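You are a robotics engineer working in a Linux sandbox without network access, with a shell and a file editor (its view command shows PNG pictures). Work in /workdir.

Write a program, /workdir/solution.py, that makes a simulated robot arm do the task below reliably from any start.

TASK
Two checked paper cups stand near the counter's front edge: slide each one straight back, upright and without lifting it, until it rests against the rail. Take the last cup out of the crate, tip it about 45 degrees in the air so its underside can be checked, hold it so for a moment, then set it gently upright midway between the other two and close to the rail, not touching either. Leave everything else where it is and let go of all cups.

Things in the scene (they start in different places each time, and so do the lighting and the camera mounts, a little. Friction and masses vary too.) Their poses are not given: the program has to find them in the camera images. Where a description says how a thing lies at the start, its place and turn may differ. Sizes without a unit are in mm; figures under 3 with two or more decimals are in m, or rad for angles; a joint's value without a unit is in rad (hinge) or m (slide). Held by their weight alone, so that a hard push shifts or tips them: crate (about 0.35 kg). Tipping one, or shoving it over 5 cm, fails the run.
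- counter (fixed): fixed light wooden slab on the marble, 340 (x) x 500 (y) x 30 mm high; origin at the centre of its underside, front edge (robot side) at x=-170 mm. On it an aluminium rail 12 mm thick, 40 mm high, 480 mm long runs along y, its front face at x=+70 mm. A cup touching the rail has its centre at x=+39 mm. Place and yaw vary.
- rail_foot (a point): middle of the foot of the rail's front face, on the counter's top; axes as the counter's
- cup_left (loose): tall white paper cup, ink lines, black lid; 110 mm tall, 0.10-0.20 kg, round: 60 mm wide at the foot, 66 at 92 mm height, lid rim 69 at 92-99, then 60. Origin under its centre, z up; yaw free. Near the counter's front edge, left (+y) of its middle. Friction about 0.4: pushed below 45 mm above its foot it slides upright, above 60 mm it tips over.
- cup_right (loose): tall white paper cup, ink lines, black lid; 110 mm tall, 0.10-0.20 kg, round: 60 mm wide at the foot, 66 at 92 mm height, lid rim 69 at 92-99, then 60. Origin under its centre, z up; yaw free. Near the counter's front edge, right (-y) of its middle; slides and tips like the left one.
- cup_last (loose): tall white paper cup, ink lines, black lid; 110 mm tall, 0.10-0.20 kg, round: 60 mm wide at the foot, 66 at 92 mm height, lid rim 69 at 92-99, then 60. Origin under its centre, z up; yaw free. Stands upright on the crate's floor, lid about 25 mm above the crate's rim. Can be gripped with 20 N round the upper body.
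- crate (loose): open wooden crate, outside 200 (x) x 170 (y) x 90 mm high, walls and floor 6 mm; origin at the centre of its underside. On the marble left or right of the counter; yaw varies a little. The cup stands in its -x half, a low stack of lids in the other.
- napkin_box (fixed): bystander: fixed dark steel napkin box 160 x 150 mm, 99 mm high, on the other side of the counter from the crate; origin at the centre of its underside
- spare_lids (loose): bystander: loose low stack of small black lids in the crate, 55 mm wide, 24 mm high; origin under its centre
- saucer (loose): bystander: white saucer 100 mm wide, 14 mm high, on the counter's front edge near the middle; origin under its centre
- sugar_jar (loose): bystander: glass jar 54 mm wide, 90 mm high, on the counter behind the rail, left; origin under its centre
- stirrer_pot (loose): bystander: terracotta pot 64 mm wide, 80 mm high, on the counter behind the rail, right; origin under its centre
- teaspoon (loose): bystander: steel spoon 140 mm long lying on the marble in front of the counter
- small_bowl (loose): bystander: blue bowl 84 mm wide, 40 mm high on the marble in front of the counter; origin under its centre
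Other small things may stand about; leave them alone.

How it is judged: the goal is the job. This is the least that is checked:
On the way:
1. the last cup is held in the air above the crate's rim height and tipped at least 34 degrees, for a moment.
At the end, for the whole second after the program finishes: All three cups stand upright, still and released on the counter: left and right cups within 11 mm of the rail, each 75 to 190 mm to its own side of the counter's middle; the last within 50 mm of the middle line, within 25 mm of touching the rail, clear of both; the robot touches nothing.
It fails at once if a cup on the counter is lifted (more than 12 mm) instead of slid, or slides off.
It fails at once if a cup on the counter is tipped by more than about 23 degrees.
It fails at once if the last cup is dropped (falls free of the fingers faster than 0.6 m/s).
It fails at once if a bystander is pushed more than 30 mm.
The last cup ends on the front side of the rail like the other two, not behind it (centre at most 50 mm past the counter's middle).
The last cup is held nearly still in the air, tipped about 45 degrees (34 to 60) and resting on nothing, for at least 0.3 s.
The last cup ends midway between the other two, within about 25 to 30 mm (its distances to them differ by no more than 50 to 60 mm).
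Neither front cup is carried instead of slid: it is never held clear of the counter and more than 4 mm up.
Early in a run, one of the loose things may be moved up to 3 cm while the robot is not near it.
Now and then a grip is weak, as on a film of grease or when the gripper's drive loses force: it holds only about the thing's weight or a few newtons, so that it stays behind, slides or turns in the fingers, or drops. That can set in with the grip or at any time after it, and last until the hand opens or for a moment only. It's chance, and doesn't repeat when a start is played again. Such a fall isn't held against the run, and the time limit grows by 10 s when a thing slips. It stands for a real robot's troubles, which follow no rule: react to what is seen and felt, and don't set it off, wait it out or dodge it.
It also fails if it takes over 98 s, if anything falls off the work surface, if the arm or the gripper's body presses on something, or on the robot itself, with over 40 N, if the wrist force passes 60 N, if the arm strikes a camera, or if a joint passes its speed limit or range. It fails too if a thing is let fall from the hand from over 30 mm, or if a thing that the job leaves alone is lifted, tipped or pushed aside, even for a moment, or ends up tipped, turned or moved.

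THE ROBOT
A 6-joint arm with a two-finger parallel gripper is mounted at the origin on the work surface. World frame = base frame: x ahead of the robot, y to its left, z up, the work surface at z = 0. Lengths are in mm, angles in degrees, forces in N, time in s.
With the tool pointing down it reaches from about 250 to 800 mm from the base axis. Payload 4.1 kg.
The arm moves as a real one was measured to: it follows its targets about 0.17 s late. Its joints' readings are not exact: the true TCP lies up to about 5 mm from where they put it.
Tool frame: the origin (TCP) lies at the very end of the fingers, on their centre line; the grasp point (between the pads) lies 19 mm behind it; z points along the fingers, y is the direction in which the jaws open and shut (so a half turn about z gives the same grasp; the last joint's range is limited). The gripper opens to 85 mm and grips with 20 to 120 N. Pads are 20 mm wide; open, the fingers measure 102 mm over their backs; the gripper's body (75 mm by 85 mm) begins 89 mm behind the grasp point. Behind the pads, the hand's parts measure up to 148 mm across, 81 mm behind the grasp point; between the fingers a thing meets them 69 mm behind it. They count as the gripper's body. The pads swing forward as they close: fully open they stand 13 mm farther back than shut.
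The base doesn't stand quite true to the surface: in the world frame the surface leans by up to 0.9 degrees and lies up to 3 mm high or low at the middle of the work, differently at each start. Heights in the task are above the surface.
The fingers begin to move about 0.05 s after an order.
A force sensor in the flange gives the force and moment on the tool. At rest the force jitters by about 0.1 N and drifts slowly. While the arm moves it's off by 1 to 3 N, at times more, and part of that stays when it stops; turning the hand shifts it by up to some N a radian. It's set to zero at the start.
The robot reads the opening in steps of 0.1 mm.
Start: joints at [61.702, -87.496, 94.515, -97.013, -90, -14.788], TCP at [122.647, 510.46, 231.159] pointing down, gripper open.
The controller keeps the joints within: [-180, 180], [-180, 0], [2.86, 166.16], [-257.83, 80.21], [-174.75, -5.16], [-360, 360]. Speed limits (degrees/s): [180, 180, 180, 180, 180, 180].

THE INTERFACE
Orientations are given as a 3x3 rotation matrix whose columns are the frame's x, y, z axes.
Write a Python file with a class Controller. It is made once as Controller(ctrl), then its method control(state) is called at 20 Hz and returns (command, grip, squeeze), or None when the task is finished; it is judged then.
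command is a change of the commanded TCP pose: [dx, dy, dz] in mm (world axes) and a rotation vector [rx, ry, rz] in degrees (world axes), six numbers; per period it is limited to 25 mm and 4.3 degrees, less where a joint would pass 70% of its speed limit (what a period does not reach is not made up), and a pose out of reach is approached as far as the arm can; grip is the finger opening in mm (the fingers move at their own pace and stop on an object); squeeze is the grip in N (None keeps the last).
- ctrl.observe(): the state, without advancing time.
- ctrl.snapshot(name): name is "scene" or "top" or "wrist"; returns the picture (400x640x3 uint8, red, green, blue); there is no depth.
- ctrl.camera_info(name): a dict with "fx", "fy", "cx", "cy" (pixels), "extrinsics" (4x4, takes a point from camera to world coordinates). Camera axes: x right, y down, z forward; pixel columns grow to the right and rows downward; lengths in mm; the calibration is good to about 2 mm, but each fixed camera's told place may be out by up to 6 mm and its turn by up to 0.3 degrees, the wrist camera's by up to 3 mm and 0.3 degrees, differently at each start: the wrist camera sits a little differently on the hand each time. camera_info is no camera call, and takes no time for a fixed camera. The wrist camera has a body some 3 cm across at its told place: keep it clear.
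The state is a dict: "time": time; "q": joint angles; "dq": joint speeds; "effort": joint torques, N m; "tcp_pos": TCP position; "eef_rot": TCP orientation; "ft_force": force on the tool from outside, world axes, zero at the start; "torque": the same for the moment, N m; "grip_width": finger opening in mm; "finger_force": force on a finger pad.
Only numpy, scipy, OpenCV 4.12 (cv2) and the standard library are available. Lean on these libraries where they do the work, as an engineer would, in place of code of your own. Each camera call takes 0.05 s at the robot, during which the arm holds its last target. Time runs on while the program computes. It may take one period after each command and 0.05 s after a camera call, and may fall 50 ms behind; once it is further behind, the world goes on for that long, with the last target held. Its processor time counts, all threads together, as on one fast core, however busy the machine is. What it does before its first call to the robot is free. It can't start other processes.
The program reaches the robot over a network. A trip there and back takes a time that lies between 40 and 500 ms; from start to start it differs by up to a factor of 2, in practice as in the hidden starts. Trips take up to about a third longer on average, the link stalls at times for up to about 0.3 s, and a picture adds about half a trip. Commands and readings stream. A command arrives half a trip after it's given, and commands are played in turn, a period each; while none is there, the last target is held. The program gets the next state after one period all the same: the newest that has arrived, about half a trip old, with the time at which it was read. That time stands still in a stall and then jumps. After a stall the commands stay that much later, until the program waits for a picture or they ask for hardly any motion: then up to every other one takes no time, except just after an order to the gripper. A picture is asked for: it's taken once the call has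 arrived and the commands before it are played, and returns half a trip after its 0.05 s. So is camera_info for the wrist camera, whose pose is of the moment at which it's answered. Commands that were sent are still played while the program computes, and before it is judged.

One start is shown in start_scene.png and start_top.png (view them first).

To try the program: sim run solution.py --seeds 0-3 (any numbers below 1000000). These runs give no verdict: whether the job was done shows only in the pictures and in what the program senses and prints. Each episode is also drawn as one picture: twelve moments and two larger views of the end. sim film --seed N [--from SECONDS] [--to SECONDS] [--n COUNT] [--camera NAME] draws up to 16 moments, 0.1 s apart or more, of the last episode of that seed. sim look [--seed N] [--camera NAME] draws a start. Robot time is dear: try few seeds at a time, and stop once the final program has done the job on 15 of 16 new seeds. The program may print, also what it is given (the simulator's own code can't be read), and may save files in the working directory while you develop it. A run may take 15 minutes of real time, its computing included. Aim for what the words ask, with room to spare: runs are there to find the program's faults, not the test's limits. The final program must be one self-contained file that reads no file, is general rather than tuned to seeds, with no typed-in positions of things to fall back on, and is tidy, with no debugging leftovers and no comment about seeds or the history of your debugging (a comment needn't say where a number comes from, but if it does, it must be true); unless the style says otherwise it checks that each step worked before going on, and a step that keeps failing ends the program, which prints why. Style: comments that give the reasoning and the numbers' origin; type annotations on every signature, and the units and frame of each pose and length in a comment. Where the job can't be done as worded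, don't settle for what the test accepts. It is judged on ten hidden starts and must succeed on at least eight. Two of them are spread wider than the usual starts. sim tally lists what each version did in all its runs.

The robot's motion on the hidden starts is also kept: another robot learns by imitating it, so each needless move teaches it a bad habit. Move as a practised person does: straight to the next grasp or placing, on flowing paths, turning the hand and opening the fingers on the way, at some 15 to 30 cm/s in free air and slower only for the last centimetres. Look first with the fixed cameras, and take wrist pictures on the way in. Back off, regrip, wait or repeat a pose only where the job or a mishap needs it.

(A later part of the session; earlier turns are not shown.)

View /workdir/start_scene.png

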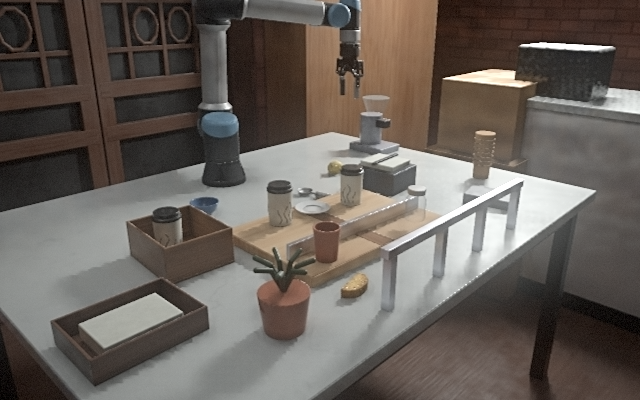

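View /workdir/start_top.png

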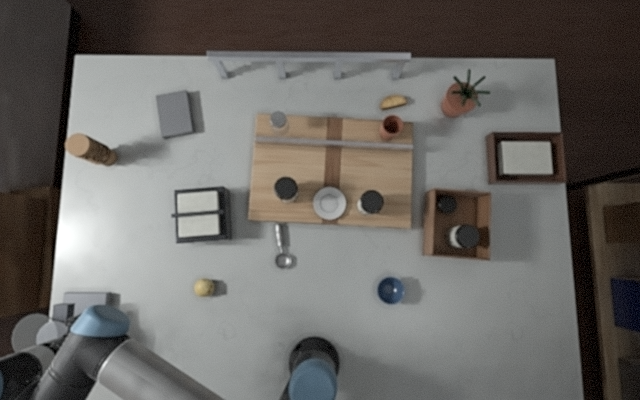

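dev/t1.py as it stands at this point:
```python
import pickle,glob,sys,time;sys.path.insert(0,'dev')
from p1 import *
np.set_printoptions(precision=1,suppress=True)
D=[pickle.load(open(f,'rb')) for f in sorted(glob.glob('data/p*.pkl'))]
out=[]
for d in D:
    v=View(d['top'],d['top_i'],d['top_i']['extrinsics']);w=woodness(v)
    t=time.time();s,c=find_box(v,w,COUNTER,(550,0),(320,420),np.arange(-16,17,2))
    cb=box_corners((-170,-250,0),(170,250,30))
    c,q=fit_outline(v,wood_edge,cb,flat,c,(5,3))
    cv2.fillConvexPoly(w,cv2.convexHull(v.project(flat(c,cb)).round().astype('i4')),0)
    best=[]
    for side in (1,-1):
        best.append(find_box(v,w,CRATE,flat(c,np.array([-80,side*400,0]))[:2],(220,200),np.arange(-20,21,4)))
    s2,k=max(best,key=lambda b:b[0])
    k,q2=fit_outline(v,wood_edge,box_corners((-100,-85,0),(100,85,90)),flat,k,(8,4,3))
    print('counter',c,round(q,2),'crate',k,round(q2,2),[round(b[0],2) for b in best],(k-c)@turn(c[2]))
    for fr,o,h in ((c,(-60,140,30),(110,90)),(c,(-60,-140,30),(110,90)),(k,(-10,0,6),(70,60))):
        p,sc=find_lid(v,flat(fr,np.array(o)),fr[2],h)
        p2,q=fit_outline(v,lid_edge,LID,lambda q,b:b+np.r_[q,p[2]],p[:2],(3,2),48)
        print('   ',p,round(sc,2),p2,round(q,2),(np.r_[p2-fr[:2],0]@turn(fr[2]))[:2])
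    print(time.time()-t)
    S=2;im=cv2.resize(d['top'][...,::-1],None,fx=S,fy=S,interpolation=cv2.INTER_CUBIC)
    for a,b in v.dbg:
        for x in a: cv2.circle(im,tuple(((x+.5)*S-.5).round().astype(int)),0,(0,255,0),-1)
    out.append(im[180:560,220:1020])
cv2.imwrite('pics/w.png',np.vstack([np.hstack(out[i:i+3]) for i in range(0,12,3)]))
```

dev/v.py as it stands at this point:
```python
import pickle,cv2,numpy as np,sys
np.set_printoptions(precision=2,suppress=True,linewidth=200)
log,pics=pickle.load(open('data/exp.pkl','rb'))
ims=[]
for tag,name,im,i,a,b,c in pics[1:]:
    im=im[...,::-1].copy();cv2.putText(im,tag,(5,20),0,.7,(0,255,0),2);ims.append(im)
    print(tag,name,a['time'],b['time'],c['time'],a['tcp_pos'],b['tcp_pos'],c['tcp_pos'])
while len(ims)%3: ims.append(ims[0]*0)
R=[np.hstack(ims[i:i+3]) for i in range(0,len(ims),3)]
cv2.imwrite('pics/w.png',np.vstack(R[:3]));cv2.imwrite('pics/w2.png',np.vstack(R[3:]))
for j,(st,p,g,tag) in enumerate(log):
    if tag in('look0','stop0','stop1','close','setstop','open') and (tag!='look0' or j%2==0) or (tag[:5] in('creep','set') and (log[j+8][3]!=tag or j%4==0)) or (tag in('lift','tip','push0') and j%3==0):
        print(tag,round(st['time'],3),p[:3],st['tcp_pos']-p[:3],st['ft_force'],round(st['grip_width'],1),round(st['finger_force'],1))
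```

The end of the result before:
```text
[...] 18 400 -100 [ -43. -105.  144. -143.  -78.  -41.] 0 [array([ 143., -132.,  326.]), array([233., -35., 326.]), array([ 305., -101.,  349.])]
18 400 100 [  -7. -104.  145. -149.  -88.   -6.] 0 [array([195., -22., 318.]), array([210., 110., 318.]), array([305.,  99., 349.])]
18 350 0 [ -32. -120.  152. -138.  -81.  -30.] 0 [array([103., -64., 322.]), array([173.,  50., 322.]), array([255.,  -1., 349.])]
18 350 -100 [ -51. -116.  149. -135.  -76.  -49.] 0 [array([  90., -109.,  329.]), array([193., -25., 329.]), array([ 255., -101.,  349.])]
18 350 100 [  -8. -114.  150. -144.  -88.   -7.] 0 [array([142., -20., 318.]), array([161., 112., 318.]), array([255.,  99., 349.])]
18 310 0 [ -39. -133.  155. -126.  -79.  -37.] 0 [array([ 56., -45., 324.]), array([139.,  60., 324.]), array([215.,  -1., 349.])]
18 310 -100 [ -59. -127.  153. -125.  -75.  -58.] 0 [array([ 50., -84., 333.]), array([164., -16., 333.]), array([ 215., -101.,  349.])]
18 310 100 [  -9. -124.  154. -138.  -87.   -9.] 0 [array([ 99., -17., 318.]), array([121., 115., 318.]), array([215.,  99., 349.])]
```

```bash
cd /workdir; cat > solution.py <<'E'
"""Slide two cups back to the rail, then show the third cup's underside and set it between them.

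Units are mm, degrees, N and s throughout. Three kinds of placement occur:
  point  [x, y, z]                     world frame unless a comment says otherwise
  frame  [x, y, z, yaw]                an upright frame in the world: the middle of the counter's
                                       top or of the crate's floor, axes as the task gives them
  pose   [x, y, z, yaw, pitch, roll]   the TCP in the world; with all angles zero the fingers point
                                       down, the jaws close along y and the wrist camera is ahead
A cup's position is the point under its centre. The fixed top camera gives the layout to about a
centimetre, a wrist picture on each way in corrects it, and touch ends each push and set-down.
"""
from __future__ import annotations

from collections import deque
from typing import Any, Callable, Generator, NamedTuple, Optional, Sequence

import cv2
import numpy as np
from scipy.ndimage import gaussian_filter1d
from scipy.optimize import least_squares
from scipy.spatial.transform import Rotation

Array = np.ndarray
Steps = Generator[None, None, Any]  # a piece of the job; it yields once per control period
Guard = Callable[[], bool]          # tells a move to stop

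# Sizes from the task, in mm.
COUNTER_SIZE = np.array([340.0, 500.0, 30.0])
CRATE_SIZE = np.array([200.0, 170.0, 90.0])
CRATE_WALL = 6.0
RAIL_X = 70.0        # the rail's front face, counter frame
CUP_AT_RAIL = 39.0   # x of a cup that touches the rail, counter frame
LID_HEIGHT = 100.0   # middle of the lid above the cup's foot
LID_RADIUS = 34.5
OPEN = 85.0          # full opening of the fingers
SQUEEZE = 20.0       # N, what the paper cup is said to bear

# Pushing. Two fingertips a little apart cradle the round cup, so that it cannot veer off.
PUSH_OPENING = 38.0
PUSH_HEIGHT = 26.0   # TCP above the counter: over the saucer (14), under the tipping height (45)
PUSH_LEAD = 31.5     # cup centre ahead of the TCP while pushed, measured in wrist pictures
PUSH_RUN_UP = 54.0   # cup centre ahead of the TCP on the way down: the tips miss the lid by 15
CLEAR_HEIGHT = 140.0  # TCP above the counter that passes over a cup (110)

# Carrying. Heights are those of the TCP above the cup's foot.
GRIP_HEIGHT = 44.0     # the pads (38 long, standing 7 back) then lie just under the lid's rim (92)
SHALLOW_HEIGHT = 81.0  # the tips then stay above the crate's rim (84 above its floor)
TIP_ANGLE = 45.0
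RAIL_GAP = 7.0       # left between the last cup and the rail

# Motion. A degree of turn counts as 4 mm of path, which keeps turns within the per-period limit.
PERIOD = 0.05
PATH_SCALE = np.array([1.0, 1.0, 1.0, 4.0, 4.0, 4.0])
ACCELERATION = 700.0  # mm/s^2
FREE_SPEED = 290.0    # mm/s with an empty hand
CARRY_SPEED = 240.0   # mm/s with the cup
CREEP_SPEED = 9.0     # mm/s when feeling for a contact
CREEP_LEAD = 2.5      # mm the target may lead the hand then: contacts measured 6 to 9 N/mm
TRIES = 3

DOWN = np.diag([1.0, -1.0, -1.0])  # tool axes at zero yaw, pitch and roll


class JobFailed(Exception):
    """A step cannot be made to work."""


# ---------------------------------------------------------------------------------- geometry

def turn(yaw: float) -> Array:
    """Rotation matrix for a turn about the vertical."""
    c, s = np.cos(np.radians(yaw)), np.sin(np.radians(yaw))
    return np.array([[c, -s, 0.0], [s, c, 0.0], [0.0, 0.0, 1.0]])


def to_world(frame: Array, points: Any) -> Array:
    """Points given in `frame`, in the world."""
    return np.asarray(points, float) @ turn(frame[3]).T + frame[:3]


def to_frame(frame: Array, points: Array) -> Array:
    """World points, in `frame`."""
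    return (points - frame[:3]) @ turn(frame[3])


def pose_in(frame: Array, point: Any, pitch: float = 0.0, roll: float = 0.0) -> Array:
    """The pose at `point` of `frame`, with the hand square to that frame."""
    return np.r_[to_world(frame, point), frame[3], pitch, roll]


def attitude(pose: Array) -> Array:
    """Tool axes in the world. Positive pitch swings the fingertips ahead, roll to the left."""
    return Rotation.from_euler("ZYX", [pose[3], -pose[4], pose[5]], degrees=True).as_matrix() @ DOWN


def read_pose(state: dict) -> Array:
    """The pose that the joints report."""
    angles = Rotation.from_matrix(state["eef_rot"] @ DOWN).as_euler("ZYX", degrees=True)
    return np.r_[state["tcp_pos"], angles * [1, -1, 1]]


def tool_to_world(pose: Array) -> Array:
    """The 4x4 transform of a pose."""
    return np.block([[attitude(pose), pose[:3, None]], [np.eye(4)[3]]])


def box(low: Any, high: Any) -> Array:
    """The eight corners of a box."""
    return np.array(np.meshgrid(*zip(low, high)), float).reshape(3, -1).T


def ring(radius: float, z: float, count: int = 48) -> Array:
    """Points on a level circle about the z axis."""
    angle = np.linspace(0, 2 * np.pi, count, endpoint=False)
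    return np.c_[radius * np.cos(angle), radius * np.sin(angle), np.full(count, z)]


# Convex bodies as point sets, each in its own frame (mm).
COUNTER = box(COUNTER_SIZE * [-0.5, -0.5, -1], COUNTER_SIZE * [0.5, 0.5, 0])
CRATE = box(CRATE_SIZE * [-0.5, -0.5, 0], CRATE_SIZE * [0.5, 0.5, 1]) - [0, 0, CRATE_WALL]
RAIL_TOP = box([RAIL_X, -240, 40], [RAIL_X + 12, 240, 40])  # its faces mirror the wood: not used
# The lid is faceted: in wrist pictures it measures 2 % less than its stated width.
LID = np.vstack([ring(LID_RADIUS, 92), ring(LID_RADIUS, 99), ring(30, 110)]) * [0.98, 0.98, 1]


# ------------------------------------------------------------------------------------ vision

class View:
    """A picture and the camera that took it; `placement` takes camera points to the world (mm)."""

    def __init__(self, image: Array, info: dict, placement: Array) -> None:
        self.rgb = image.astype(np.float32)
        self.focal = np.array([info["fx"], info["fy"]])
        self.centre = np.array([info["cx"], info["cy"]])
        self.placement = placement

    def project(self, points: Array) -> Array:
        """Pixels of world points."""
        seen = (points - self.placement[:3, 3]) @ self.placement[:3, :3]
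        return seen[..., :2] / np.maximum(seen[..., 2:], 1.0) * self.focal + self.centre

    def plan(self, image: Array, frame: Array, half: Any, step: float) -> tuple[Array, Array]:
        """`image` resampled on the level plane through `frame`, and each cell's world point."""
        x, y = (np.arange(-round(h / step), round(h / step) + 1) * step for h in half)
        grid = to_world(frame, np.stack(np.meshgrid(x, y, [0.0], indexing="ij"), -1)[:, :, 0])
        return sample(image, self.project(grid)), grid


def sample(image: Array, pixels: Array) -> Array:
    """The image's values at a 2-D array of pixel positions."""
    return cv2.remap(image, pixels.astype(np.float32), None, cv2.INTER_LINEAR,
                     borderMode=cv2.BORDER_REPLICATE)


def warmth(rgb: Array) -> Array:
    """Red less blue: high on wood, near zero on marble, metal, cups and lids, lit or shaded."""
    return rgb[..., 0] - rgb[..., 2]


def coolness(rgb: Array) -> Array:
    """Rises on leaving a wooden thing."""
    return -warmth(rgb)


def unlike_lid(rgb: Array) -> Array:
    """Rises on leaving a lid, whether onto the white cup or onto wood darker than a glaring lid."""
    return rgb[..., 0] + 2 * warmth(rgb)


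def fit_outline(view: View, shade: Callable[[Array], Array], body: Array,
                place: Callable[[Array, Array], Array], guess: Any, reaches: Sequence[int],
                count: int = 120) -> tuple[Array, float]:
    """Fit a convex body's outline to the edges where `shade` rises outwards.

    place(parameters, body points) gives world points. Each round looks for edges within the next
    of `reaches` (pixels). Returns the parameters and the share of the outline in the picture
    that lies within a pixel of an edge.
    """
    params, share = np.array(guess, float), 0.0
    rows = np.arange(count)
    for reach in reaches:
        pixels = view.project(place(params, body))
        hull = cv2.convexHull(pixels.astype(np.float32), returnPoints=False).ravel()
        hull = np.r_[hull, hull[0]]
        sides = np.diff(pixels[hull], axis=0)
        along = np.r_[0, np.cumsum(np.linalg.norm(sides, axis=1))]
        stations = (rows + 0.5) / count * along[-1]
        points = np.array([np.interp(stations, along, axis) for axis in body[hull].T]).T
        normals = sides[np.searchsorted(along, stations) - 1, ::-1] * [1, -1]
        normals /= np.linalg.norm(normals, axis=1, keepdims=True)

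        pixels = view.project(place(params, points))
        offsets = np.arange(-reach - 2, reach + 2.1, 0.5)
        profiles = shade(sample(view.rgb, pixels[:, None] + offsets[:, None] * normals[:, None]))
        rise = gaussian_filter1d(profiles, 1.5, axis=1, order=1)
        peak = rise[:, 4:-4].argmax(axis=1) + 4
        before, top, after = (rise[rows, peak + k] for k in (-1, 0, 1))
        shift = offsets[peak] + 0.25 * (before - after) / np.minimum(before - 2 * top + after, -1e-6)
        inside = np.all((pixels > 3) & (pixels < np.array(view.rgb.shape[1::-1]) - 4), axis=1)
        # A rise of under one grey level per sample is noise.
        found = inside & (top >= np.maximum(before, after)) & (top > 1.0)
        if found.sum() < count / 6:
            return params, 0.0
        edges = (pixels + shift[:, None] * normals)[found]
        points, normals = points[found], normals[found]
        fit = least_squares(lambda p: ((view.project(place(p, points)) - edges) * normals).sum(1),
                            params, loss="cauchy", f_scale=max(0.6, reach / 5), max_nfev=10)
        params, share = fit.x, float(np.sum(np.abs(fit.fun) < 1.0) / inside.sum())
    return params, share


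def fit_box(view: View, body: Array, frame: Array, reaches: Sequence[int]) -> tuple[Array, float]:
    """Refine the place and yaw of a wooden box; returns its frame and the share that fits."""
    def with_height(p: Array) -> Array:
        return np.r_[p[:2], frame[2], p[2]]

    params, share = fit_outline(view, coolness, body, lambda p, b: to_world(with_height(p), b),
                                frame[[0, 1, 3]], reaches)
    return with_height(params), share


def match_box(view: View, wood: Array, size: Array, centre: Array, half: Any) -> tuple[float, Array]:
    """Score (up to 1) and world [x, y, yaw] of the best box top near `centre`: wood within, none
    just outside."""
    step, margin = 5.0, 8
    cells = (size[1::-1] / step).astype(int) + 1
    best = (-np.inf, np.zeros(3))
    for yaw in np.arange(-27.0, 28.0, 3.0):
        plan, grid = view.plan(wood, np.r_[centre[:2], size[2], yaw], half, step)
        inner, outer = (cv2.boxFilter(plan, -1, tuple(cells + extra), normalize=False,
                                      borderType=cv2.BORDER_CONSTANT) for extra in (0, margin))
        score = (2 * inner - outer) / cells.prod()
        if score.max() > best[0]:
            best = (float(score.max()), np.r_[grid.reshape(-1, 3)[score.argmax(), :2], yaw])
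    return best


def find_furniture(view: View) -> tuple[Array, Array]:
    """Frames of the counter and of the crate in a top picture."""
    smooth = cv2.GaussianBlur(view.rgb, (0, 0), 0.8)
    tint = warmth(smooth) / (smooth[..., 0] + smooth[..., 2] + 10)
    wood = np.clip((tint - 0.06) / 0.08, 0, 1)  # marble measures under 0.05, wood over 0.12
    # The counter lies ahead of the robot, within its reach of 250 to 800 mm.
    score, (x, y, yaw) = match_box(view, wood, COUNTER_SIZE, np.array([575.0, 0.0]), (340, 480))
    if score < 0.5:
        raise JobFailed("the counter is not to be seen")
    counter, _ = fit_box(view, COUNTER, np.array([x, y, COUNTER_SIZE[2], yaw]), (6, 3))

    cv2.fillConvexPoly(wood, cv2.convexHull(view.project(to_world(counter, COUNTER)).astype(np.int32)), 0)
    beside = [to_world(counter, [-120, side * 400, 0]) for side in (1, -1)]
    score, (x, y, yaw) = max((match_box(view, wood, CRATE_SIZE, centre, (240, 220)) for centre in beside),
                             key=lambda match: match[0])
    if score < 0.4:
        raise JobFailed("the crate is not to be seen")
    crate, _ = fit_box(view, CRATE, np.array([x, y, CRATE_WALL, yaw]), (8, 4, 3))
    return counter, crate


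def match_lid(view: View, frame: Array, half: Any) -> tuple[float, Array]:
    """Score and position of the best upright cup within `half` (mm, x and y) of `frame`.

    Its lid is an evenly dark, colourless disc of known size that differs from all around it.
    """
    step, pad = 3.0, 14
    lift = np.array([0, 0, LID_HEIGHT])
    plan, grid = view.plan(view.rgb, frame + np.r_[lift, 0], np.add(half, pad * step), step)
    logs = np.log(cv2.GaussianBlur(plan, (0, 0), 0.7) + 10)
    colour = np.dstack([logs[..., 1], 3 * warmth(logs)])
    rows, cols = np.subtract(colour.shape[:2], 2 * pad)

    def around(radius: float, count: int) -> Array:
        corners = np.round(ring(radius, 0, count)[:, :2] / step).astype(int) + pad
        return np.array([colour[i:i + rows, j:j + cols] for i, j in corners])

    def spread(samples: Array) -> Array:
        return np.minimum(np.linalg.norm(samples - mean, axis=-1), 0.5).mean(axis=0)

    inner = np.concatenate([around(LID_RADIUS - 8, 16), around(12, 6)])
    mean = inner.mean(axis=0)
    tinted, bright = np.maximum(mean[..., 1] - 0.35, 0), np.maximum(mean[..., 0] - np.log(150), 0)
    score = spread(around(LID_RADIUS + 7, 24)) - spread(inner) - tinted - 2 * bright
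    return float(score.max()), grid[pad:-pad, pad:-pad].reshape(-1, 3)[score.argmax()] - lift


def find_cup(view: View, frame: Array, half: Any = (45, 45)) -> Optional[Array]:
    """Position of an upright cup near `frame` in a wrist picture; the lid's size gives its height."""
    score, rough = match_lid(view, frame, half)
    cup, share = fit_outline(view, unlike_lid, LID, np.add, rough, (9, 4, 2), 80)
    return cup if score > 0.1 and share > 0.45 and abs(cup[2] - frame[2]) < 14 else None


def find_rail(view: View, counter: Array, y: float) -> Optional[Array]:
    """The counter's frame, shifted and turned to fit the rail near `y` in a wrist picture."""
    def moved(p: Array) -> Array:
        yaw = counter[3] + p[1]
        return np.r_[to_world(counter, [RAIL_X + p[0], y, 0]) - turn(yaw) @ [RAIL_X, y, 0], yaw]

    near = np.clip(RAIL_TOP, [-np.inf, y - 160, -np.inf], [np.inf, y + 160, np.inf])
    params, share = fit_outline(view, warmth, near, lambda p, b: to_world(moved(p), b),
                                [0, 0], (20, 6, 3), 160)
    return moved(params) if share > 0.4 and abs(params[1]) < 3 else None


class Hold(NamedTuple):
    """How the cup sits in the hand."""
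    lid: Array   # middle of its lid, tool frame, mm
    lean: float  # degrees it has turned between the pads; this hand pitch stands it upright

    def to_tool(self, points: Array) -> Array:
        """Points of the cup's own frame in the tool frame."""
        upright = np.asarray(points, float) - [0, 0, LID_HEIGHT]
        return Rotation.from_euler("y", self.lean, degrees=True).apply(upright) @ DOWN + self.lid


def find_hold(view: View, pose: Array, last: Hold) -> Optional[Hold]:
    """The held cup in a wrist picture taken at `pose`: as `last` had it, or slid or turned."""
    axes = attitude(pose)

    def place(p: Array, points: Array) -> Array:
        return Hold(p[:3], p[3]).to_tool(points) @ axes.T + pose[:3]

    for slide, lean in ((0, 0), (15, 0), (30, 0), (0, 20), (0, -20), (20, 20), (20, -20)):
        guess = np.r_[last.lid + [30 * np.sin(np.radians(lean)), 0, slide], last.lean + lean]
        params, share = fit_outline(view, unlike_lid, LID, place, guess, (12, 5, 2), 80)
        if share > 0.5 and abs(params[1]) < 8:
            # Leans under 3 degrees are within the fit's scatter.
            return Hold(params[:3], params[3] if abs(params[3]) > 3 else 0.0)
    return None


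# ---------------------------------------------------------------------------------- planning

class Leg(NamedTuple):
    """A straight piece of a path."""
    pose: Array         # where it ends
    speed: float        # mm/s
    blend: float = 0.0  # mm before its end at which it starts to curve into the next leg


def plan_path(start: Array, legs: Sequence[Leg]) -> Array:
    """One pose per period along the legs, from rest to rest, with rounded corners."""
    corners = np.array([start] + [leg.pose for leg in legs]) * PATH_SCALE
    lengths = np.maximum(np.linalg.norm(np.diff(corners, axis=0), axis=1), 1e-6)
    points, limits = [corners[0]], [0.0]
    for i, leg in enumerate(legs):
        corner, last = corners[i + 1], i == len(legs) - 1
        cut = 0.0 if last else min(leg.blend, np.linalg.norm(corner - points[-1]), 0.7 * lengths[i + 1])
        enter = corner + (corners[i] - corner) * cut / lengths[i]
        line = np.linspace(points[-1], enter, int(np.linalg.norm(enter - points[-1])) + 3)[1:]
        points.extend(line)
        limits.extend([leg.speed] * len(line))
        if cut > 0:
            leave = corner + (corners[i + 2] - corner) * cut / lengths[i + 1]
            u = np.linspace(0, 1, int(2 * cut) + 3)[1:, None]
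            points.extend((1 - u) ** 2 * enter + 2 * u * (1 - u) * corner + u ** 2 * leave)
            limits.extend(leg.speed + (legs[i + 1].speed - leg.speed) * u[:, 0])
    distinct = np.r_[True, np.linalg.norm(np.diff(points, axis=0), axis=1) > 1e-3]
    path, limit = np.array(points)[distinct], np.array(limits)[distinct]
    if len(path) < 3:
        return corners[-1:] / PATH_SCALE

    # The same acceleration bounds the speed in bends, after the start and before each slow part.
    steps = np.linalg.norm(np.diff(path, axis=0), axis=1)
    headings = np.diff(path, axis=0) / steps[:, None]
    bend = 2 * np.linalg.norm(np.diff(headings, axis=0), axis=1) / (steps[1:] + steps[:-1])
    limit[1:-1] = np.minimum(limit[1:-1], np.sqrt(ACCELERATION / (bend + 1e-9)))
    limit[-1] = 0.0
    gain = 2 * ACCELERATION * np.r_[0, np.cumsum(steps)]
    speeding_up = np.minimum.accumulate(limit ** 2 - gain) + gain
    slowing_down = np.minimum.accumulate((limit ** 2 + gain)[::-1])[::-1] - gain
    speed = np.sqrt(np.maximum(np.minimum(speeding_up, slowing_down), 0))
    times = np.r_[0, np.cumsum(2 * steps / (speed[1:] + speed[:-1]))]
    ticks = np.linspace(0, times[-1], int(np.ceil(times[-1] / PERIOD)) + 1)[1:]
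    return np.array([np.interp(ticks, times, axis) for axis in path.T]).T / PATH_SCALE


def push_pitch(tcp: Array) -> float:
    """Hand pitch for a push that starts at world point `tcp`.

    From 22 degrees on the knuckles clear the lid, and 31 shows the camera the rail. Near the base
    less is used, to keep the wrist (308 mm behind the TCP) 215 mm from the base axis and the
    elbow short of its limit.
    """
    room = np.clip((np.hypot(tcp[0], tcp[1]) - 215) / 308, 0, 1)
    return float(np.clip(np.degrees(np.arcsin(room)), 22, 31))


def choose_grasp(crate: Array, cup: Array) -> tuple[float, float]:
    """World yaw and TCP height above the cup's foot that keep the open fingers off the walls."""
    fingers = box([-13, -51, 0], [13, 51, 0])  # their footprint about the TCP, mm
    room = CRATE_SIZE[:2] / 2 - CRATE_WALL - 5
    for twist in sorted(range(-90, 91, 10), key=abs):
        footprint = to_frame(crate, to_world(np.r_[cup, crate[3] + twist], fingers))
        if np.all(np.abs(footprint[:, :2]) < room):
            return crate[3] + twist, GRIP_HEIGHT
    return crate[3], SHALLOW_HEIGHT


# --------------------------------------------------------------------------------------- job

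class Controller:
    """Runs the job as a generator that sets the target pose and the opening once per period."""

    def __init__(self, ctrl: Any) -> None:
        cv2.setNumThreads(1)
        self.ctrl = ctrl
        self.state: dict = ctrl.observe()
        self.target = read_pose(self.state)  # the pose that the job asks for
        self.sent = self.target.copy()       # the pose that the commands so far add up to
        self.opening = OPEN
        self.forces: deque[Array] = deque(maxlen=12)  # latest wrist forces, world axes
        self.way_out: list[Leg] = []  # leaves the last contact; the next move starts with it
        self.wrist_info: dict = ctrl.camera_info("wrist")
        self.wrist_mount = np.linalg.inv(tool_to_world(self.target)) @ self.wrist_info["extrinsics"]
        self.counter = np.zeros(4)  # frame
        self.crate = np.zeros(4)    # frame
        self.cups: dict[int, Array] = {}  # positions by side: 1 left, -1 right, 0 the last cup
        self.job = self.run()

    def control(self, state: dict) -> Optional[tuple[Array, float, float]]:
        """The command for one period, or None when the job is over."""
        self.state = state
        self.forces.append(state["ft_force"])
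        try:
            next(self.job)
        except StopIteration:
            return None
        except JobFailed as reason:
            print(f"Stopped: {reason}.")
            return None
        rotation = Rotation.from_matrix(attitude(self.target) @ attitude(self.sent).T)
        command = np.r_[self.target[:3] - self.sent[:3], rotation.as_rotvec(degrees=True)]
        self.sent = self.target.copy()
        return command, self.opening, SQUEEZE

    # -- moving and sensing

    def move(self, legs: Sequence[Leg], guard: Optional[Guard] = None) -> Steps:
        """Follow the way out and then `legs`; returns False if the guard stopped the move."""
        legs, self.way_out = [*self.way_out, *legs], []
        for pose in plan_path(self.target, legs):
            if guard is not None and guard():
                return False
            self.target = pose
            yield
        return True

    def fall_back(self) -> Steps:
        """Take the target, which runs ahead, back to where the hand was last reported."""
        reported = read_pose(self.state)
        periods = int(np.linalg.norm((reported - self.target) * PATH_SCALE) / 14) + 1
        for pose in np.linspace(self.target, reported, periods + 1)[1:]:
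            self.target = pose
            yield

    def wait(self, done: Guard, seconds: float) -> Steps:
        """Hold the target until `done`; returns False if that takes too long."""
        for _ in range(round(seconds / PERIOD)):
            if done():
                return True
            yield
        return done()

    def lag(self) -> float:
        """How far the reported hand is behind its target, mm of path."""
        return float(np.linalg.norm((self.target - read_pose(self.state)) * PATH_SCALE))

    def force_guard(self, limit: float) -> Guard:
        """Trips when the wrist force has changed by `limit` (N); its zero drifts, so from now."""
        rest = np.median(self.forces, axis=0)
        return lambda: bool(np.linalg.norm(self.state["ft_force"] - rest) > limit)

    def creep(self, direction: Array, distance: float, touched: Guard) -> Steps:
        """Feel along a world direction for up to `distance` mm; returns whether it touched."""
        end = self.target[:3] @ direction + distance
        for _ in range(round((distance / CREEP_SPEED + 3) / PERIOD)):
            if touched():
                yield from self.fall_back()
                return True
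            at, hand = self.target[:3] @ direction, self.state["tcp_pos"] @ direction
            if hand > end - 0.5:
                break
            step = np.clip(min(hand + CREEP_LEAD, end) - at, 0, CREEP_SPEED * PERIOD)
            self.target = self.target + np.r_[direction * step, 0, 0, 0]
            yield
        return False

    def look(self) -> Steps:
        """Take a wrist picture as the hand arrives; returns the view and the pose it was taken at."""
        if not (yield from self.wait(lambda: self.lag() < 7, 2.0)):
            # The arm did not get all the way, and what it missed is not made up.
            self.target = read_pose(self.state)
            self.sent = self.target.copy()
        before = read_pose(self.state)
        image = self.ctrl.snapshot("wrist")
        self.state = self.ctrl.observe()
        # The picture falls between the two readings, by when most of the lag has died away.
        pose = 0.3 * before + 0.7 * read_pose(self.state)
        return View(image, self.wrist_info, tool_to_world(pose) @ self.wrist_mount), pose

    def survey(self) -> None:
        """Find the counter, the crate and the three cups with the top camera."""
        info = self.ctrl.camera_info("top")
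        view = View(self.ctrl.snapshot("top"), info, info["extrinsics"])
        self.counter, self.crate = find_furniture(view)
        areas = {1: (self.counter, [-55, 140, 0], (105, 85)), -1: (self.counter, [-55, -140, 0], (105, 85)),
                 0: (self.crate, [-15, 0, 0], (55, 50))}
        for side, (frame, middle, half) in areas.items():
            score, self.cups[side] = match_lid(view, np.r_[to_world(frame, middle), frame[3]], half)
            if score < 0.12:
                raise JobFailed("a cup is missing from the top picture")

    # -- the front cups

    def slide(self, side: int) -> Steps:
        """Push one front cup straight back until it is felt to meet the rail."""
        for _ in range(TRIES):
            x, y, _ = to_frame(self.counter, self.cups[side])
            above = [x - PUSH_RUN_UP, y, CLEAR_HEIGHT]
            pitch = push_pitch(to_world(self.counter, above))
            self.opening = PUSH_OPENING
            yield from self.move([Leg(pose_in(self.counter, above, pitch), FREE_SPEED)])
            view, _ = yield from self.look()
            cup = find_cup(view, np.r_[self.cups[side], self.counter[3]])
            if cup is None:
                cup = find_cup(view, np.r_[self.cups[side], self.counter[3]], (120, 80))
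            if cup is None:
                continue
            self.cups[side], self.counter[2] = cup, cup[2]
            refined = find_rail(view, self.counter, y)
            if refined is not None:
                self.counter = refined
            if to_frame(self.counter, cup)[0] > CUP_AT_RAIL - 3:
                return
            # The rail is known to about 4 mm from the wrist picture, 10 from the top one.
            if (yield from self.push(side, pitch, 4.0 if refined is not None else 10.0)):
                return
        raise JobFailed("a front cup could not be brought to the rail")

    def push(self, side: int, pitch: float, doubt: float) -> Steps:
        """Swoop down behind the cup and push; returns whether it stopped within `doubt` mm or so
        of where the rail should be."""
        def at(x: float, y: float, z: float) -> Array:  # counter frame
            return pose_in(self.counter, [x, y, z], pitch)

        x, y, _ = to_frame(self.counter, self.cups[side])
        end_x = CUP_AT_RAIL - PUSH_LEAD
        end_y = side * np.clip(side * y, 90, 178)  # straight back, unless that ends out of bounds
        legs = [Leg(at(x - PUSH_RUN_UP, y, PUSH_HEIGHT), 220, 20),
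                Leg(at(min(x - PUSH_LEAD + 3, end_x - doubt), y, PUSH_HEIGHT), 70),
                Leg(at(end_x - doubt, end_y, PUSH_HEIGHT), 120)]
        if to_frame(self.counter, self.target[:3])[0] > x - PUSH_RUN_UP + 10:
            legs.insert(0, Leg(at(x - PUSH_RUN_UP, y, CLEAR_HEIGHT - 15), 220, 20))

        def reached() -> float:  # mm past the expected contact
            return float(to_frame(self.counter, self.state["tcp_pos"])[0] - end_x)

        def touched() -> bool:  # a sliding cup loads each pad with about 0.3 N
            return blocked() or (reached() > -doubt - 8 and self.state["finger_force"] > 1.0)

        blocked = self.force_guard(8.0)
        if (yield from self.move(legs, touched)):
            stopped = yield from self.creep(turn(self.counter[3])[:, 0], 2 * doubt + 4, touched)
        else:
            stopped = True
            yield from self.fall_back()
        done = stopped and reached() > -doubt - 4
        hand_x, hand_y, hand_z = to_frame(self.counter, self.target[:3])
        if hand_x + PUSH_LEAD > x:
            self.cups[side] = to_world(self.counter, [hand_x + PUSH_LEAD, hand_y, 0])
        self.way_out = [Leg(at(hand_x - 25, hand_y, hand_z + 8), 200, 18),
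                        Leg(at(hand_x - 65, hand_y, CLEAR_HEIGHT + 5), FREE_SPEED, 70)]
        return done

    # -- the last cup

    def pick(self) -> Steps:
        """Grip the last cup from above; returns how it sits in the hand, or None."""
        self.opening = OPEN
        above = np.r_[self.cups[0] + [0, 0, 170], self.crate[3], 0, 0]
        yield from self.move([Leg(above, FREE_SPEED)])
        view, _ = yield from self.look()
        cup = find_cup(view, np.r_[self.cups[0], self.crate[3]])
        if cup is None:
            return None
        # If the cup is not where it was, the crate may or may not have moved with it.
        guesses = [np.r_[self.crate[:2] + shift, cup[2], self.crate[3]]
                   for shift in (np.zeros(2), (cup - self.cups[0])[:2])]
        self.crate, _ = max((fit_box(view, CRATE, guess, (14, 5, 2)) for guess in guesses),
                            key=lambda fit: fit[1])
        self.cups[0] = cup
        yaw, height = choose_grasp(self.crate, cup)

        def at(z: float) -> Array:  # mm above the cup's foot
            return np.r_[cup + [0, 0, z], yaw, 0, 0]

        blocked = self.force_guard(9.0)
        legs = [Leg(at(125), 200, 20), Leg(at(height), 120)]
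        yield from self.move(legs, blocked)
        yield from self.wait(lambda: blocked() or self.lag() < 20, 2.0)
        if not blocked():
            self.opening = 0.0
            if (yield from self.wait(self.gripping, 1.2)):
                return Hold(np.array([0, 0, height - LID_HEIGHT]), 0.0)
        yield from self.fall_back()
        yield from self.release()
        return None

    def gripping(self) -> bool:
        """Whether the fingers press on something as wide as the cup (60 to 69 mm)."""
        return 57 < self.state["grip_width"] < 73 and self.state["finger_force"] > SQUEEZE / 2

    def dropped(self) -> bool:
        """Whether the fingers have closed on nothing."""
        return self.state["grip_width"] < 55

    def release(self) -> Steps:
        """Open the fingers and plan to leave straight up."""
        self.opening = OPEN
        if not (yield from self.wait(lambda: self.state["grip_width"] > 70, 2.0)):
            raise JobFailed("the fingers do not open")
        self.way_out = [Leg(np.r_[self.target[:2], self.counter[2] + CLEAR_HEIGHT, self.target[3:]], 200, 20)]

    def spot(self) -> Array:
        """Where the last cup belongs, counter frame."""
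        middle = to_frame(self.counter, (self.cups[1] + self.cups[-1]) / 2)[1]
        return np.array([CUP_AT_RAIL - RAIL_GAP, np.clip(middle, -40, 40), 0.0])

    def carrying(self, hold: Hold, foot: Any) -> Array:
        """The pose that has the held cup upright with its foot at `foot` (counter frame)."""
        pose = pose_in(self.counter, foot, hold.lean)
        pose[:3] -= attitude(pose) @ hold.to_tool(np.zeros(3))
        return pose

    def show(self, hold: Hold) -> Steps:
        """Lift the cup out and hold it tipped on the way to its place; returns the hold, or None."""
        height = CRATE_SIZE[2] + 25 + hold.to_tool(np.zeros(3))[2]  # TCP; the foot clears the rim
        lifted = np.r_[self.target[:2], height + 30, self.target[3:]]
        y = (to_frame(self.counter, self.cups[0])[1] + self.spot()[1]) / 2
        # Tipped about the axis across the jaws, the cup lies on one pad instead of twisting
        # between the two; its underside faces right, where the scene camera is.
        tipped = pose_in(self.counter, [-95, y, height + 20 - self.counter[2]], roll=-TIP_ANGLE)
        if not (yield from self.move([Leg(lifted, 180, 40), Leg(tipped, CARRY_SPEED)], self.dropped)):
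            return None
        view, pose = yield from self.look()
        seen = find_hold(view, pose, hold)
        if (yield from self.wait(self.dropped, 0.3)):
            return None
        return seen or hold

    def set_down(self, hold: Hold) -> Steps:
        """Bring the cup in between the other two and lower it until it stands."""
        spot = self.spot()
        legs = [Leg(self.carrying(hold, [-55, spot[1], 75]), CARRY_SPEED, 50),
                Leg(self.carrying(hold, spot + [-8, 0, 45]), 180)]
        if not (yield from self.move(legs, self.dropped)):
            return False
        view, pose = yield from self.look()
        hold = find_hold(view, pose, hold) or hold
        refined = find_rail(view, self.counter, spot[1])
        if refined is not None:
            self.counter = refined
        spot = self.spot()
        rest = np.median(self.forces, axis=0)[2]

        def touched() -> bool:
            return self.state["ft_force"][2] - rest > 3.5

        legs = [Leg(self.carrying(hold, spot + [0, 0, 25]), 100, 12), Leg(self.carrying(hold, spot + [0, 0, 4]), 50)]
        yield from self.move(legs, self.dropped)
        yield from self.creep(np.array([0, 0, -1.0]), 12, touched)
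        yield from self.release()
        self.cups[0] = to_world(self.counter, spot)
        return True

    def run(self) -> Steps:
        """The whole job."""
        self.survey()
        # Ending with the cup beside the crate shortens the way there.
        crate_side = 1 if to_frame(self.counter, self.crate[:3])[1] > 0 else -1
        floors = []
        for side in (-crate_side, crate_side):
            yield from self.slide(side)
            floors.append(self.counter[2])
        self.counter[2] = np.mean(floors)
        hold = yield from self.pick()
        if hold is None:
            raise JobFailed("pick")
        hold = yield from self.show(hold)
        if hold is None:
            raise JobFailed("show")
        yield from self.set_down(hold)
        yield from self.move([Leg(pose_in(self.counter, self.spot() + [0, 0, 175]), FREE_SPEED)])
        view, _ = yield from self.look()
        self.counter = find_rail(view, self.counter, 0.0)
        for side in (1, 0, -1):
            cup = find_cup(view, np.r_[self.cups[side], self.counter[3]])
            print(side, None if cup is None else to_frame(self.counter, cup).round(1))
E
cat > dev/wrap.py <<'E'

# ---- dev logging wrapper
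import pickle as _pk, time as _tm
np.set_printoptions(precision=1,suppress=True,linewidth=200)
_NOW=[0]
def _spy(name):
    f=globals()[name]
    def g(*a,**k):
        r=f(*a,**k); _EV.append((_NOW[0],name,r if name!='fit_outline' else (r[0],round(r[1],2)))); return r
    globals()[name]=g
_EV=[]
for _n in ('fit_outline','match_lid','choose_grasp'): _spy(_n)
_Base=Controller
class Controller(_Base):
    def __init__(s,ctrl):
        s._log=[];s._pics=[]
        class P:
            def observe(_): return ctrl.observe()
            def camera_info(_,n): return ctrl.camera_info(n)
            def snapshot(_,n):
                im=ctrl.snapshot(n); s._pics.append([n,im,ctrl.observe(),ctrl.camera_info(n) if n!='wrist' else None]); return im
        super().__init__(P())
    def look(s):
        v,p=yield from super().look(); s._pics[-1][3]=dict(s.wrist_info,extrinsics=v.placement,pose=p,counter=s.counter.copy(),crate=s.crate.copy(),cups=dict(s.cups)); return v,p
    def control(s,st):
        _NOW[0]=round(st['time'],2)
        r=super().control(st)
        g=s.job;names=[]
        while g is not None and g.gi_frame is not None: names.append(g.gi_code.co_name);g=g.gi_yieldfrom
        s._log.append((st,s.target.copy(),s.opening,'/'.join(names[1:]),s.counter.copy()))
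        if r is None: _pk.dump((s._log,s._pics,[(a,b,repr(c)) for a,b,c in _EV]),open(f'/workdir/runs/r{_tm.time():.2f}.pkl','wb'))
        elif '_fault' in globals(): r=_fault(s,st,r,'/'.join(names[1:]))
        return r
E
cat > dev/sum.py <<'E'
import pickle,glob,sys,numpy as np,itertools,cv2
sys.path.insert(0,'.');import solution as S
np.set_printoptions(precision=1,suppress=True,linewidth=200)
n=int(sys.argv[1]);verbose=len(sys.argv)>2
rows=[]
for f in sorted(glob.glob('runs/*.pkl'))[-n:]:
    log,pics,ev=pickle.load(open(f,'rb'));print('==',f)
    if verbose:
        for e in ev: print('  ',e[0],e[1],e[2].replace('array','').replace('np.float64',''))
    for k,g in itertools.groupby(log,key=lambda l:l[3]):
        g=list(g);F=np.array([l[0]['ft_force'] for l in g]);ff=[l[0]['finger_force'] for l in g];w=[l[0]['grip_width'] for l in g]
        if verbose or 'fall' in k or 'show' in k or 'set_down/move' in k:
            print(f"  {g[0][0]['time']:5.2f} {len(g)*.05:4.2f} {k:32s} end {S.to_frame(g[-1][4],g[-1][0]['tcp_pos'])} dF {np.ptp(F,axis=0)} ff {min(ff):.1f}-{max(ff):.1f} w {min(w):.1f}-{max(w):.1f}")
    ims=[cv2.resize(p[1][...,::-1],(320,200),interpolation=cv2.INTER_AREA) for p in pics[1:]]
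    for i in range(0,len(ims),6): rows.append(np.hstack((ims[i:i+6]+[ims[0]*0]*6)[:6]))
cv2.imwrite('pics/w.png',np.vstack(rows))
E
mkdir -p runs; cat > dev/go.sh <<'E'
cd /workdir; cat solution.py dev/wrap.py $2 > dev/run.py; sim run dev/run.py --seeds $1 | grep -v drawn
E
sh dev/go.sh 1-2; python3 dev/sum.py 2 v
```

View /workdir/pics/w.png

```text
seed 1: ran (26.36 s, 0.07 s of it while the program computed)
  peaks (forces smoothed over 0.04 s; joint_speed as a share of its limit): {'wrist_N': 15.56, 'joint_speed': 0.31}
  printed:
    1 [ 39.2 116.7  -0.3]
    0 [ 32.  -15.9   0.4]
    -1 [  39.3 -146.7   -2.4]
seed 2: ran (25.48 s, 0.12 s of it while the program computed)
  peaks (forces smoothed over 0.04 s; joint_speed as a share of its limit): {'wrist_N': 19.74, 'joint_speed': 0.29}
  printed:
    1 [ 39.3 110.9   3.6]
    0 [ 31.7 -11.3   2.9]
    -1 [  39.  -134.3   -0.1]
2 run
== runs/r1799217943.86.pkl
   0.04 fit_outline (([622. ,  36.9,   0.5]), 0.91)
   0.04 fit_outline (([482.7, 427.8,  -3.7]), 0.93)
   0.04 match_lid (0.3232649564743042, ([557. , 149.3,  30. ]))
   0.04 match_lid (0.33465641736984253, ([547.2, -94.8,  30. ]))
   0.04 match_lid (0.41705965995788574, ([453.2, 435.7,   6. ]))
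   3.57 match_lid (0.4311322569847107, ([544.2, -94.8,  30. ]))
   3.57 fit_outline (([545.2, -94. ,  23.4]), 0.97)
   3.57 fit_outline (([-5.8, -1. ]), 0.95)
   8.85 match_lid (0.45297151803970337, ([554. , 149.3,  30. ]))
   8.85 fit_outline (([553.4, 148.8,  26.2]), 0.97)
   8.85 fit_outline (([-7.3,  0.3]), 0.96)
   14.37 match_lid (0.4314652979373932, ([440.6, 427.5,   6. ]))
   14.37 fit_outline (([443.3, 427.1,   8.4]), 0.74)
   14.37 fit_outline (([471.9, 421. ,  -4.1]), 0.48)
   14.37 fit_outline (([471.9, 421. ,  -4.1]), 0.48)
   14.37 choose_grasp ((-4.113796277516013), 44.0)
   18.38 fit_outline (([ -0.8,   0.6, -51.5,  -3.3]), 0.76)
   21.05 fit_outline (([  0.7,   0.5, -52.2,  -0. ]), 0.84)
   21.05 fit_outline (([2.6, 0.6]), 0.88)
   23.93 fit_outline (([-0.3, -0. ]), 0.91)
   23.93 match_lid (0.4506569802761078, ([649.8, 151.5,  26.2]))
   23.93 fit_outline (([652.4, 148.2,  28.4]), 0.96)
   23.93 match_lid (0.46433568000793457, ([643.2,  26.7,  24.8]))
   23.93 fit_outline (([645.6,  25.9,  27.7]), 0.91)
   23.93 match_lid (0.437198281288147, ([ 650.7, -101. ,   23.4]))
   23.93 fit_outline (([653.7, -97. ,  24.7]), 0.97)
   0.04 3.15 slide/move                       end [-145.4 -104.5  142.7] dF [4.4 4.5 4.7] ff 0.0-0.0 w 38.0-85.4
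   3.42 0.15 slide/look/look/wait             end [-135.1 -122.3  140.8] dF [1.7 0.8 0.3] ff 0.0-0.0 w 38.0-38.0
   3.57 2.05 slide/push/move                  end [ -20.5 -132.8   26.1] dF [3.3 1.9 2.2] ff 0.0-0.6 w 38.0-38.0
   5.79 1.00 slide/push/creep                 end [   7.5 -132.6   26. ] dF [1.1 1.3 0.9] ff 0.3-0.6 w 38.0-38.0
   6.79 0.05 slide/push/creep/fall_back       end [   7.8 -132.6   26. ] dF [0. 0. 0.] ff 1.1-1.1 w 38.0-38.0
   6.84 1.85 slide/move                       end [-108.2   79.6  140.5] dF [12.   2.9  6.5] ff 0.0-4.1 w 38.0-38.0
   8.69 0.15 slide/look/look/wait             end [-113.7  100.9  140.2] dF [0.5 0.5 1.6] ff 0.0-0.0 w 38.0-38.0
   8.85 1.85 slide/push/move                  end [-21.2 110.9  26.1] dF [3.2 1.9 3.5] ff 0.0-0.5 w 38.0-38.0
  10.86 1.15 slide/push/creep                 end [  8.8 110.9  26. ] dF [1.4 0.9 0.8] ff 0.3-0.5 w 38.0-38.0
  12.02 0.05 slide/push/creep/fall_back       end [  9.2 110.9  26. ] dF [0. 0. 0.] ff 1.0-1.0 w 38.0-38.0
  12.07 2.15 pick/move                        end [-148.8  368.9  150.7] dF [10.3  3.6  5.3] ff 0.0-3.4 w 38.0-85.0
  14.22 0.15 pick/look/look/wait              end [-156.4  388.8  151. ] dF [1.4 0.8 0.6] ff 0.0-0.0 w 85.0-85.0
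  14.37 1.15 pick/move                        end [-169.6  388.9   52.2] dF [1.6 2.  1.4] ff 0.0-0.0 w 85.0-85.0
  15.68 0.30 pick/wait                        end [-169.8  388.7   29.4] dF [0.7 0.2 1.2] ff 0.0-0.7 w 69.1-85.0
  15.97 2.25 show/move                        end [-103.6  211.2  154.7] dF [ 6.5  5.4 23.4] ff 18.5-22.9 w 67.5-67.8
  18.23 0.15 show/look/look/wait              end [-98.1 196.7 154.1] dF [0.4 0.7 0.6] ff 22.9-22.9 w 67.5-67.5
  18.38 0.30 show/wait                        end [-95.1 189.1 154.1] dF [0.9 1.2 0.6] ff 22.9-22.9 w 67.5-67.5
  18.85 1.90 set_down/move                    end [-30.9  -5.6 114.1] dF [2.4 4.2 2.7] ff 22.9-22.9 w 67.5-67.5
  20.74 0.30 set_down/look/look/wait          end [ 12.2 -10.1  97.1] dF [1.4 1.4 1. ] ff 22.9-22.9 w 67.5-67.5
  21.05 0.80 set_down/move                    end [ 30.7 -10.   64.3] dF [1.4 2.  0.9] ff 22.9-22.9 w 67.5-67.5
  22.02 0.60 set_down/creep                   end [ 31.2 -10.   50.6] dF [0.8 1.1 0.7] ff 22.9-22.9 w 67.5-67.5
  22.62 0.05 set_down/creep/fall_back         end [ 31.2 -10.   50.2] dF [0. 0. 0.] ff 23.2-23.2 w 67.5-67.5
  22.68 0.20 set_down/release/wait            end [ 31.7 -10.1  50. ] dF [ 3.   0.8 12.4] ff 0.6-23.8 w 67.5-68.9
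  22.88 0.90 move                             end [ 32.  -10.2 143.8] dF [1.1 1.  2.1] ff 0.0-0.0 w 77.1-85.0
  23.77 0.15 look/look/wait                   end [ 32.2 -10.4 165. ] dF [0.5 1.  0.9] ff 0.0-0.0 w 85.0-85.0
  23.93 0.05                                  end [ 32.6 -10.5 169. ] dF [0. 0. 0.] ff 0.0-0.0 w 85.0-85.0
== runs/r1799217946.16.pkl
   0.05 fit_outline (([563. , -62.5,   2.6]), 0.59)
   0.05 fit_outline (([ 387. , -431.3,   -2.2]), 0.77)
   0.05 match_lid (0.34330493211746216, ([463.9,  49.2,  30. ]))
   0.05 match_lid (0.3445507884025574, ([ 517.5, -207.7,   30. ]))
   0.05 match_lid (0.3666248619556427, ([ 351.1, -426.9,    6. ]))
   3.17 match_lid (0.4006686210632324, ([466.9,  49.3,  30. ]))
   3.17 fit_outline (([466.8,  48.6,  26.7]), 0.96)
   3.17 fit_outline (([-2.7, -0.5]), 0.94)
   9.22 match_lid (0.4252803325653076, ([ 523.6, -210.4,   30. ]))
   9.22 fit_outline (([ 520.6, -210.6,   26.7]), 1.0)
   9.22 fit_outline (([ 5.2, -0.2]), 0.94)
   14.78 match_lid (0.4631320834159851, ([ 351. , -429.9,    6. ]))
   14.78 fit_outline (([ 354.5, -430.3,    7.6]), 0.84)
   14.78 fit_outline (([ 389.1, -435. ,   -2.8]), 0.49)
   14.78 fit_outline (([ 389.1, -435. ,   -2.8]), 0.49)
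   14.78 choose_grasp ((-2.8049060431106936), 44.0)
   18.94 fit_outline (([  0.2,  -2. , -52.9,   0.3]), 0.81)
   21.45 fit_outline (([  0.2,  -1.9, -52.8,   0.8]), 0.84)
   21.45 fit_outline (([-0.9,  0.4]), 0.78)
   24.8 fit_outline (([ 0. , -0.1]), 0.72)
   24.8 match_lid (0.45276936888694763, ([597.3,  59.4,  26.7]))
   24.8 fit_outline (([598.7,  56.1,  26.4]), 0.97)
   24.8 match_lid (0.46031442284584045, ([593.7, -77.5,  26.7]))
   24.8 fit_outline (([596.7, -76.7,  27.1]), 1.0)
   24.8 match_lid (0.4138878285884857, ([ 610.5, -210.6,   26.7]))
   24.8 fit_outline (([ 609.2, -207. ,   24.3]), 0.97)
   0.05 2.65 slide/move                       end [-163.5  145.2  143.6] dF [10.5  4.1  4.9] ff 0.0-0.0 w 38.0-85.4
   2.97 0.20 slide/look/look/wait             end [-151.5  122.6  140.7] dF [1.3 0.1 0.5] ff 0.0-0.0 w 38.0-38.0
   3.17 2.15 slide/push/move                  end [-24.9 113.8  26.1] dF [2.3 1.8 2.3] ff 0.0-0.3 w 38.0-38.0
   5.53 1.55 slide/push/creep                 end [ 10.6 113.9  25.9] dF [1.7 0.8 0.7] ff 0.2-0.5 w 38.0-38.0
   7.08 0.05 slide/push/creep/fall_back       end [ 10.9 113.9  25.8] dF [0. 0. 0.] ff 1.0-1.0 w 38.0-38.0
   7.12 1.90 slide/move                       end [ -93.5 -105.8  140.7] dF [10.4  3.3  3.8] ff 0.0-3.6 w 38.0-38.0
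   9.03 0.20 slide/look/look/wait             end [ -99.3 -135.5  140.1] dF [1.  1.  1.1] ff 0.0-0.0 w 38.0-38.0
   9.22 1.80 slide/push/move                  end [ -25.  -147.7   26. ] dF [3.4 2.3 2.3] ff 0.0-0.4 w 38.0-38.0
  11.23 1.30 slide/push/creep                 end [   8.7 -147.5   25.8] dF [2.9 1.6 1. ] ff 0.2-0.8 w 38.0-38.0
  12.53 0.05 slide/push/creep/fall_back       end [   9.  -147.5   25.8] dF [0. 0. 0.] ff 1.3-1.3 w 38.0-38.0
  12.58 2.00 pick/move                        end [-203.1 -330.6  148.6] dF [13.1  2.2  4.9] ff 0.0-3.7 w 38.0-85.0
  14.58 0.20 pick/look/look/wait              end [-220.7 -351.9  149.1] dF [0.9 1.1 0.6] ff 0.0-0.0 w 85.0-85.0
  14.78 1.15 pick/move                        end [-222.6 -361.7   52.4] dF [1.7 1.8 2.6] ff 0.0-0.0 w 85.0-85.0
  16.14 0.35 pick/wait                        end [-222.7 -361.6   26.3] dF [1.2 5.3 2.6] ff 0.0-1.1 w 72.8-85.0
  16.49 2.25 show/move                        end [-112.1 -213.1  152.8] dF [ 4.1  5.8 19.8] ff 18.8-23.0 w 67.2-67.4
  18.74 0.20 show/look/look/wait              end [ -98.9 -194.5  152. ] dF [0.4 1.3 0.3] ff 23.0-23.0 w 67.2-67.2
  18.94 0.30 show/wait                        end [ -95.1 -189.1  152.1] dF [0.4 0.5 0.7] ff 23.0-23.0 w 67.2-67.2
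  19.45 1.80 set_down/move                    end [ -8.4 -20.1 104.6] dF [2.3 6.6 4.1] ff 23.0-23.0 w 67.2-67.2
  21.25 0.20 set_down/look/look/wait          end [ 16.  -19.   94.8] dF [1.  0.5 1.1] ff 23.0-23.0 w 67.2-67.2
  21.45 0.75 set_down/move                    end [ 31.2 -18.5  65.5] dF [1.5 1.1 0.8] ff 23.0-23.0 w 67.2-67.2
  22.40 1.00 set_down/creep                   end [ 31.7 -18.5  47.4] dF [0.9 0.9 0.9] ff 23.0-23.0 w 67.2-67.2
  23.40 0.05 set_down/creep/fall_back         end [ 31.7 -18.5  47. ] dF [0. 0. 0.] ff 23.2-23.2 w 67.2-67.2
  23.45 0.20 set_down/release/wait            end [ 32.4 -18.5  46.8] dF [3.3 1.1 9.3] ff 23.6-24.3 w 67.2-67.2
  23.65 0.95 move                             end [ 32.3 -18.2 139.7] dF [2.4 2.9 1.7] ff 0.0-0.0 w 72.0-85.0
  24.60 0.20 look/look/wait                   end [ 32.3 -17.1 167.1] dF [1.5 1.3 1.1] ff 0.0-0.0 w 85.0-85.0
  24.80 0.05                                  end [ 32.2 -17.  170.3] dF [0. 0. 0.] ff 0.0-0.0 w 85.0-85.0
```

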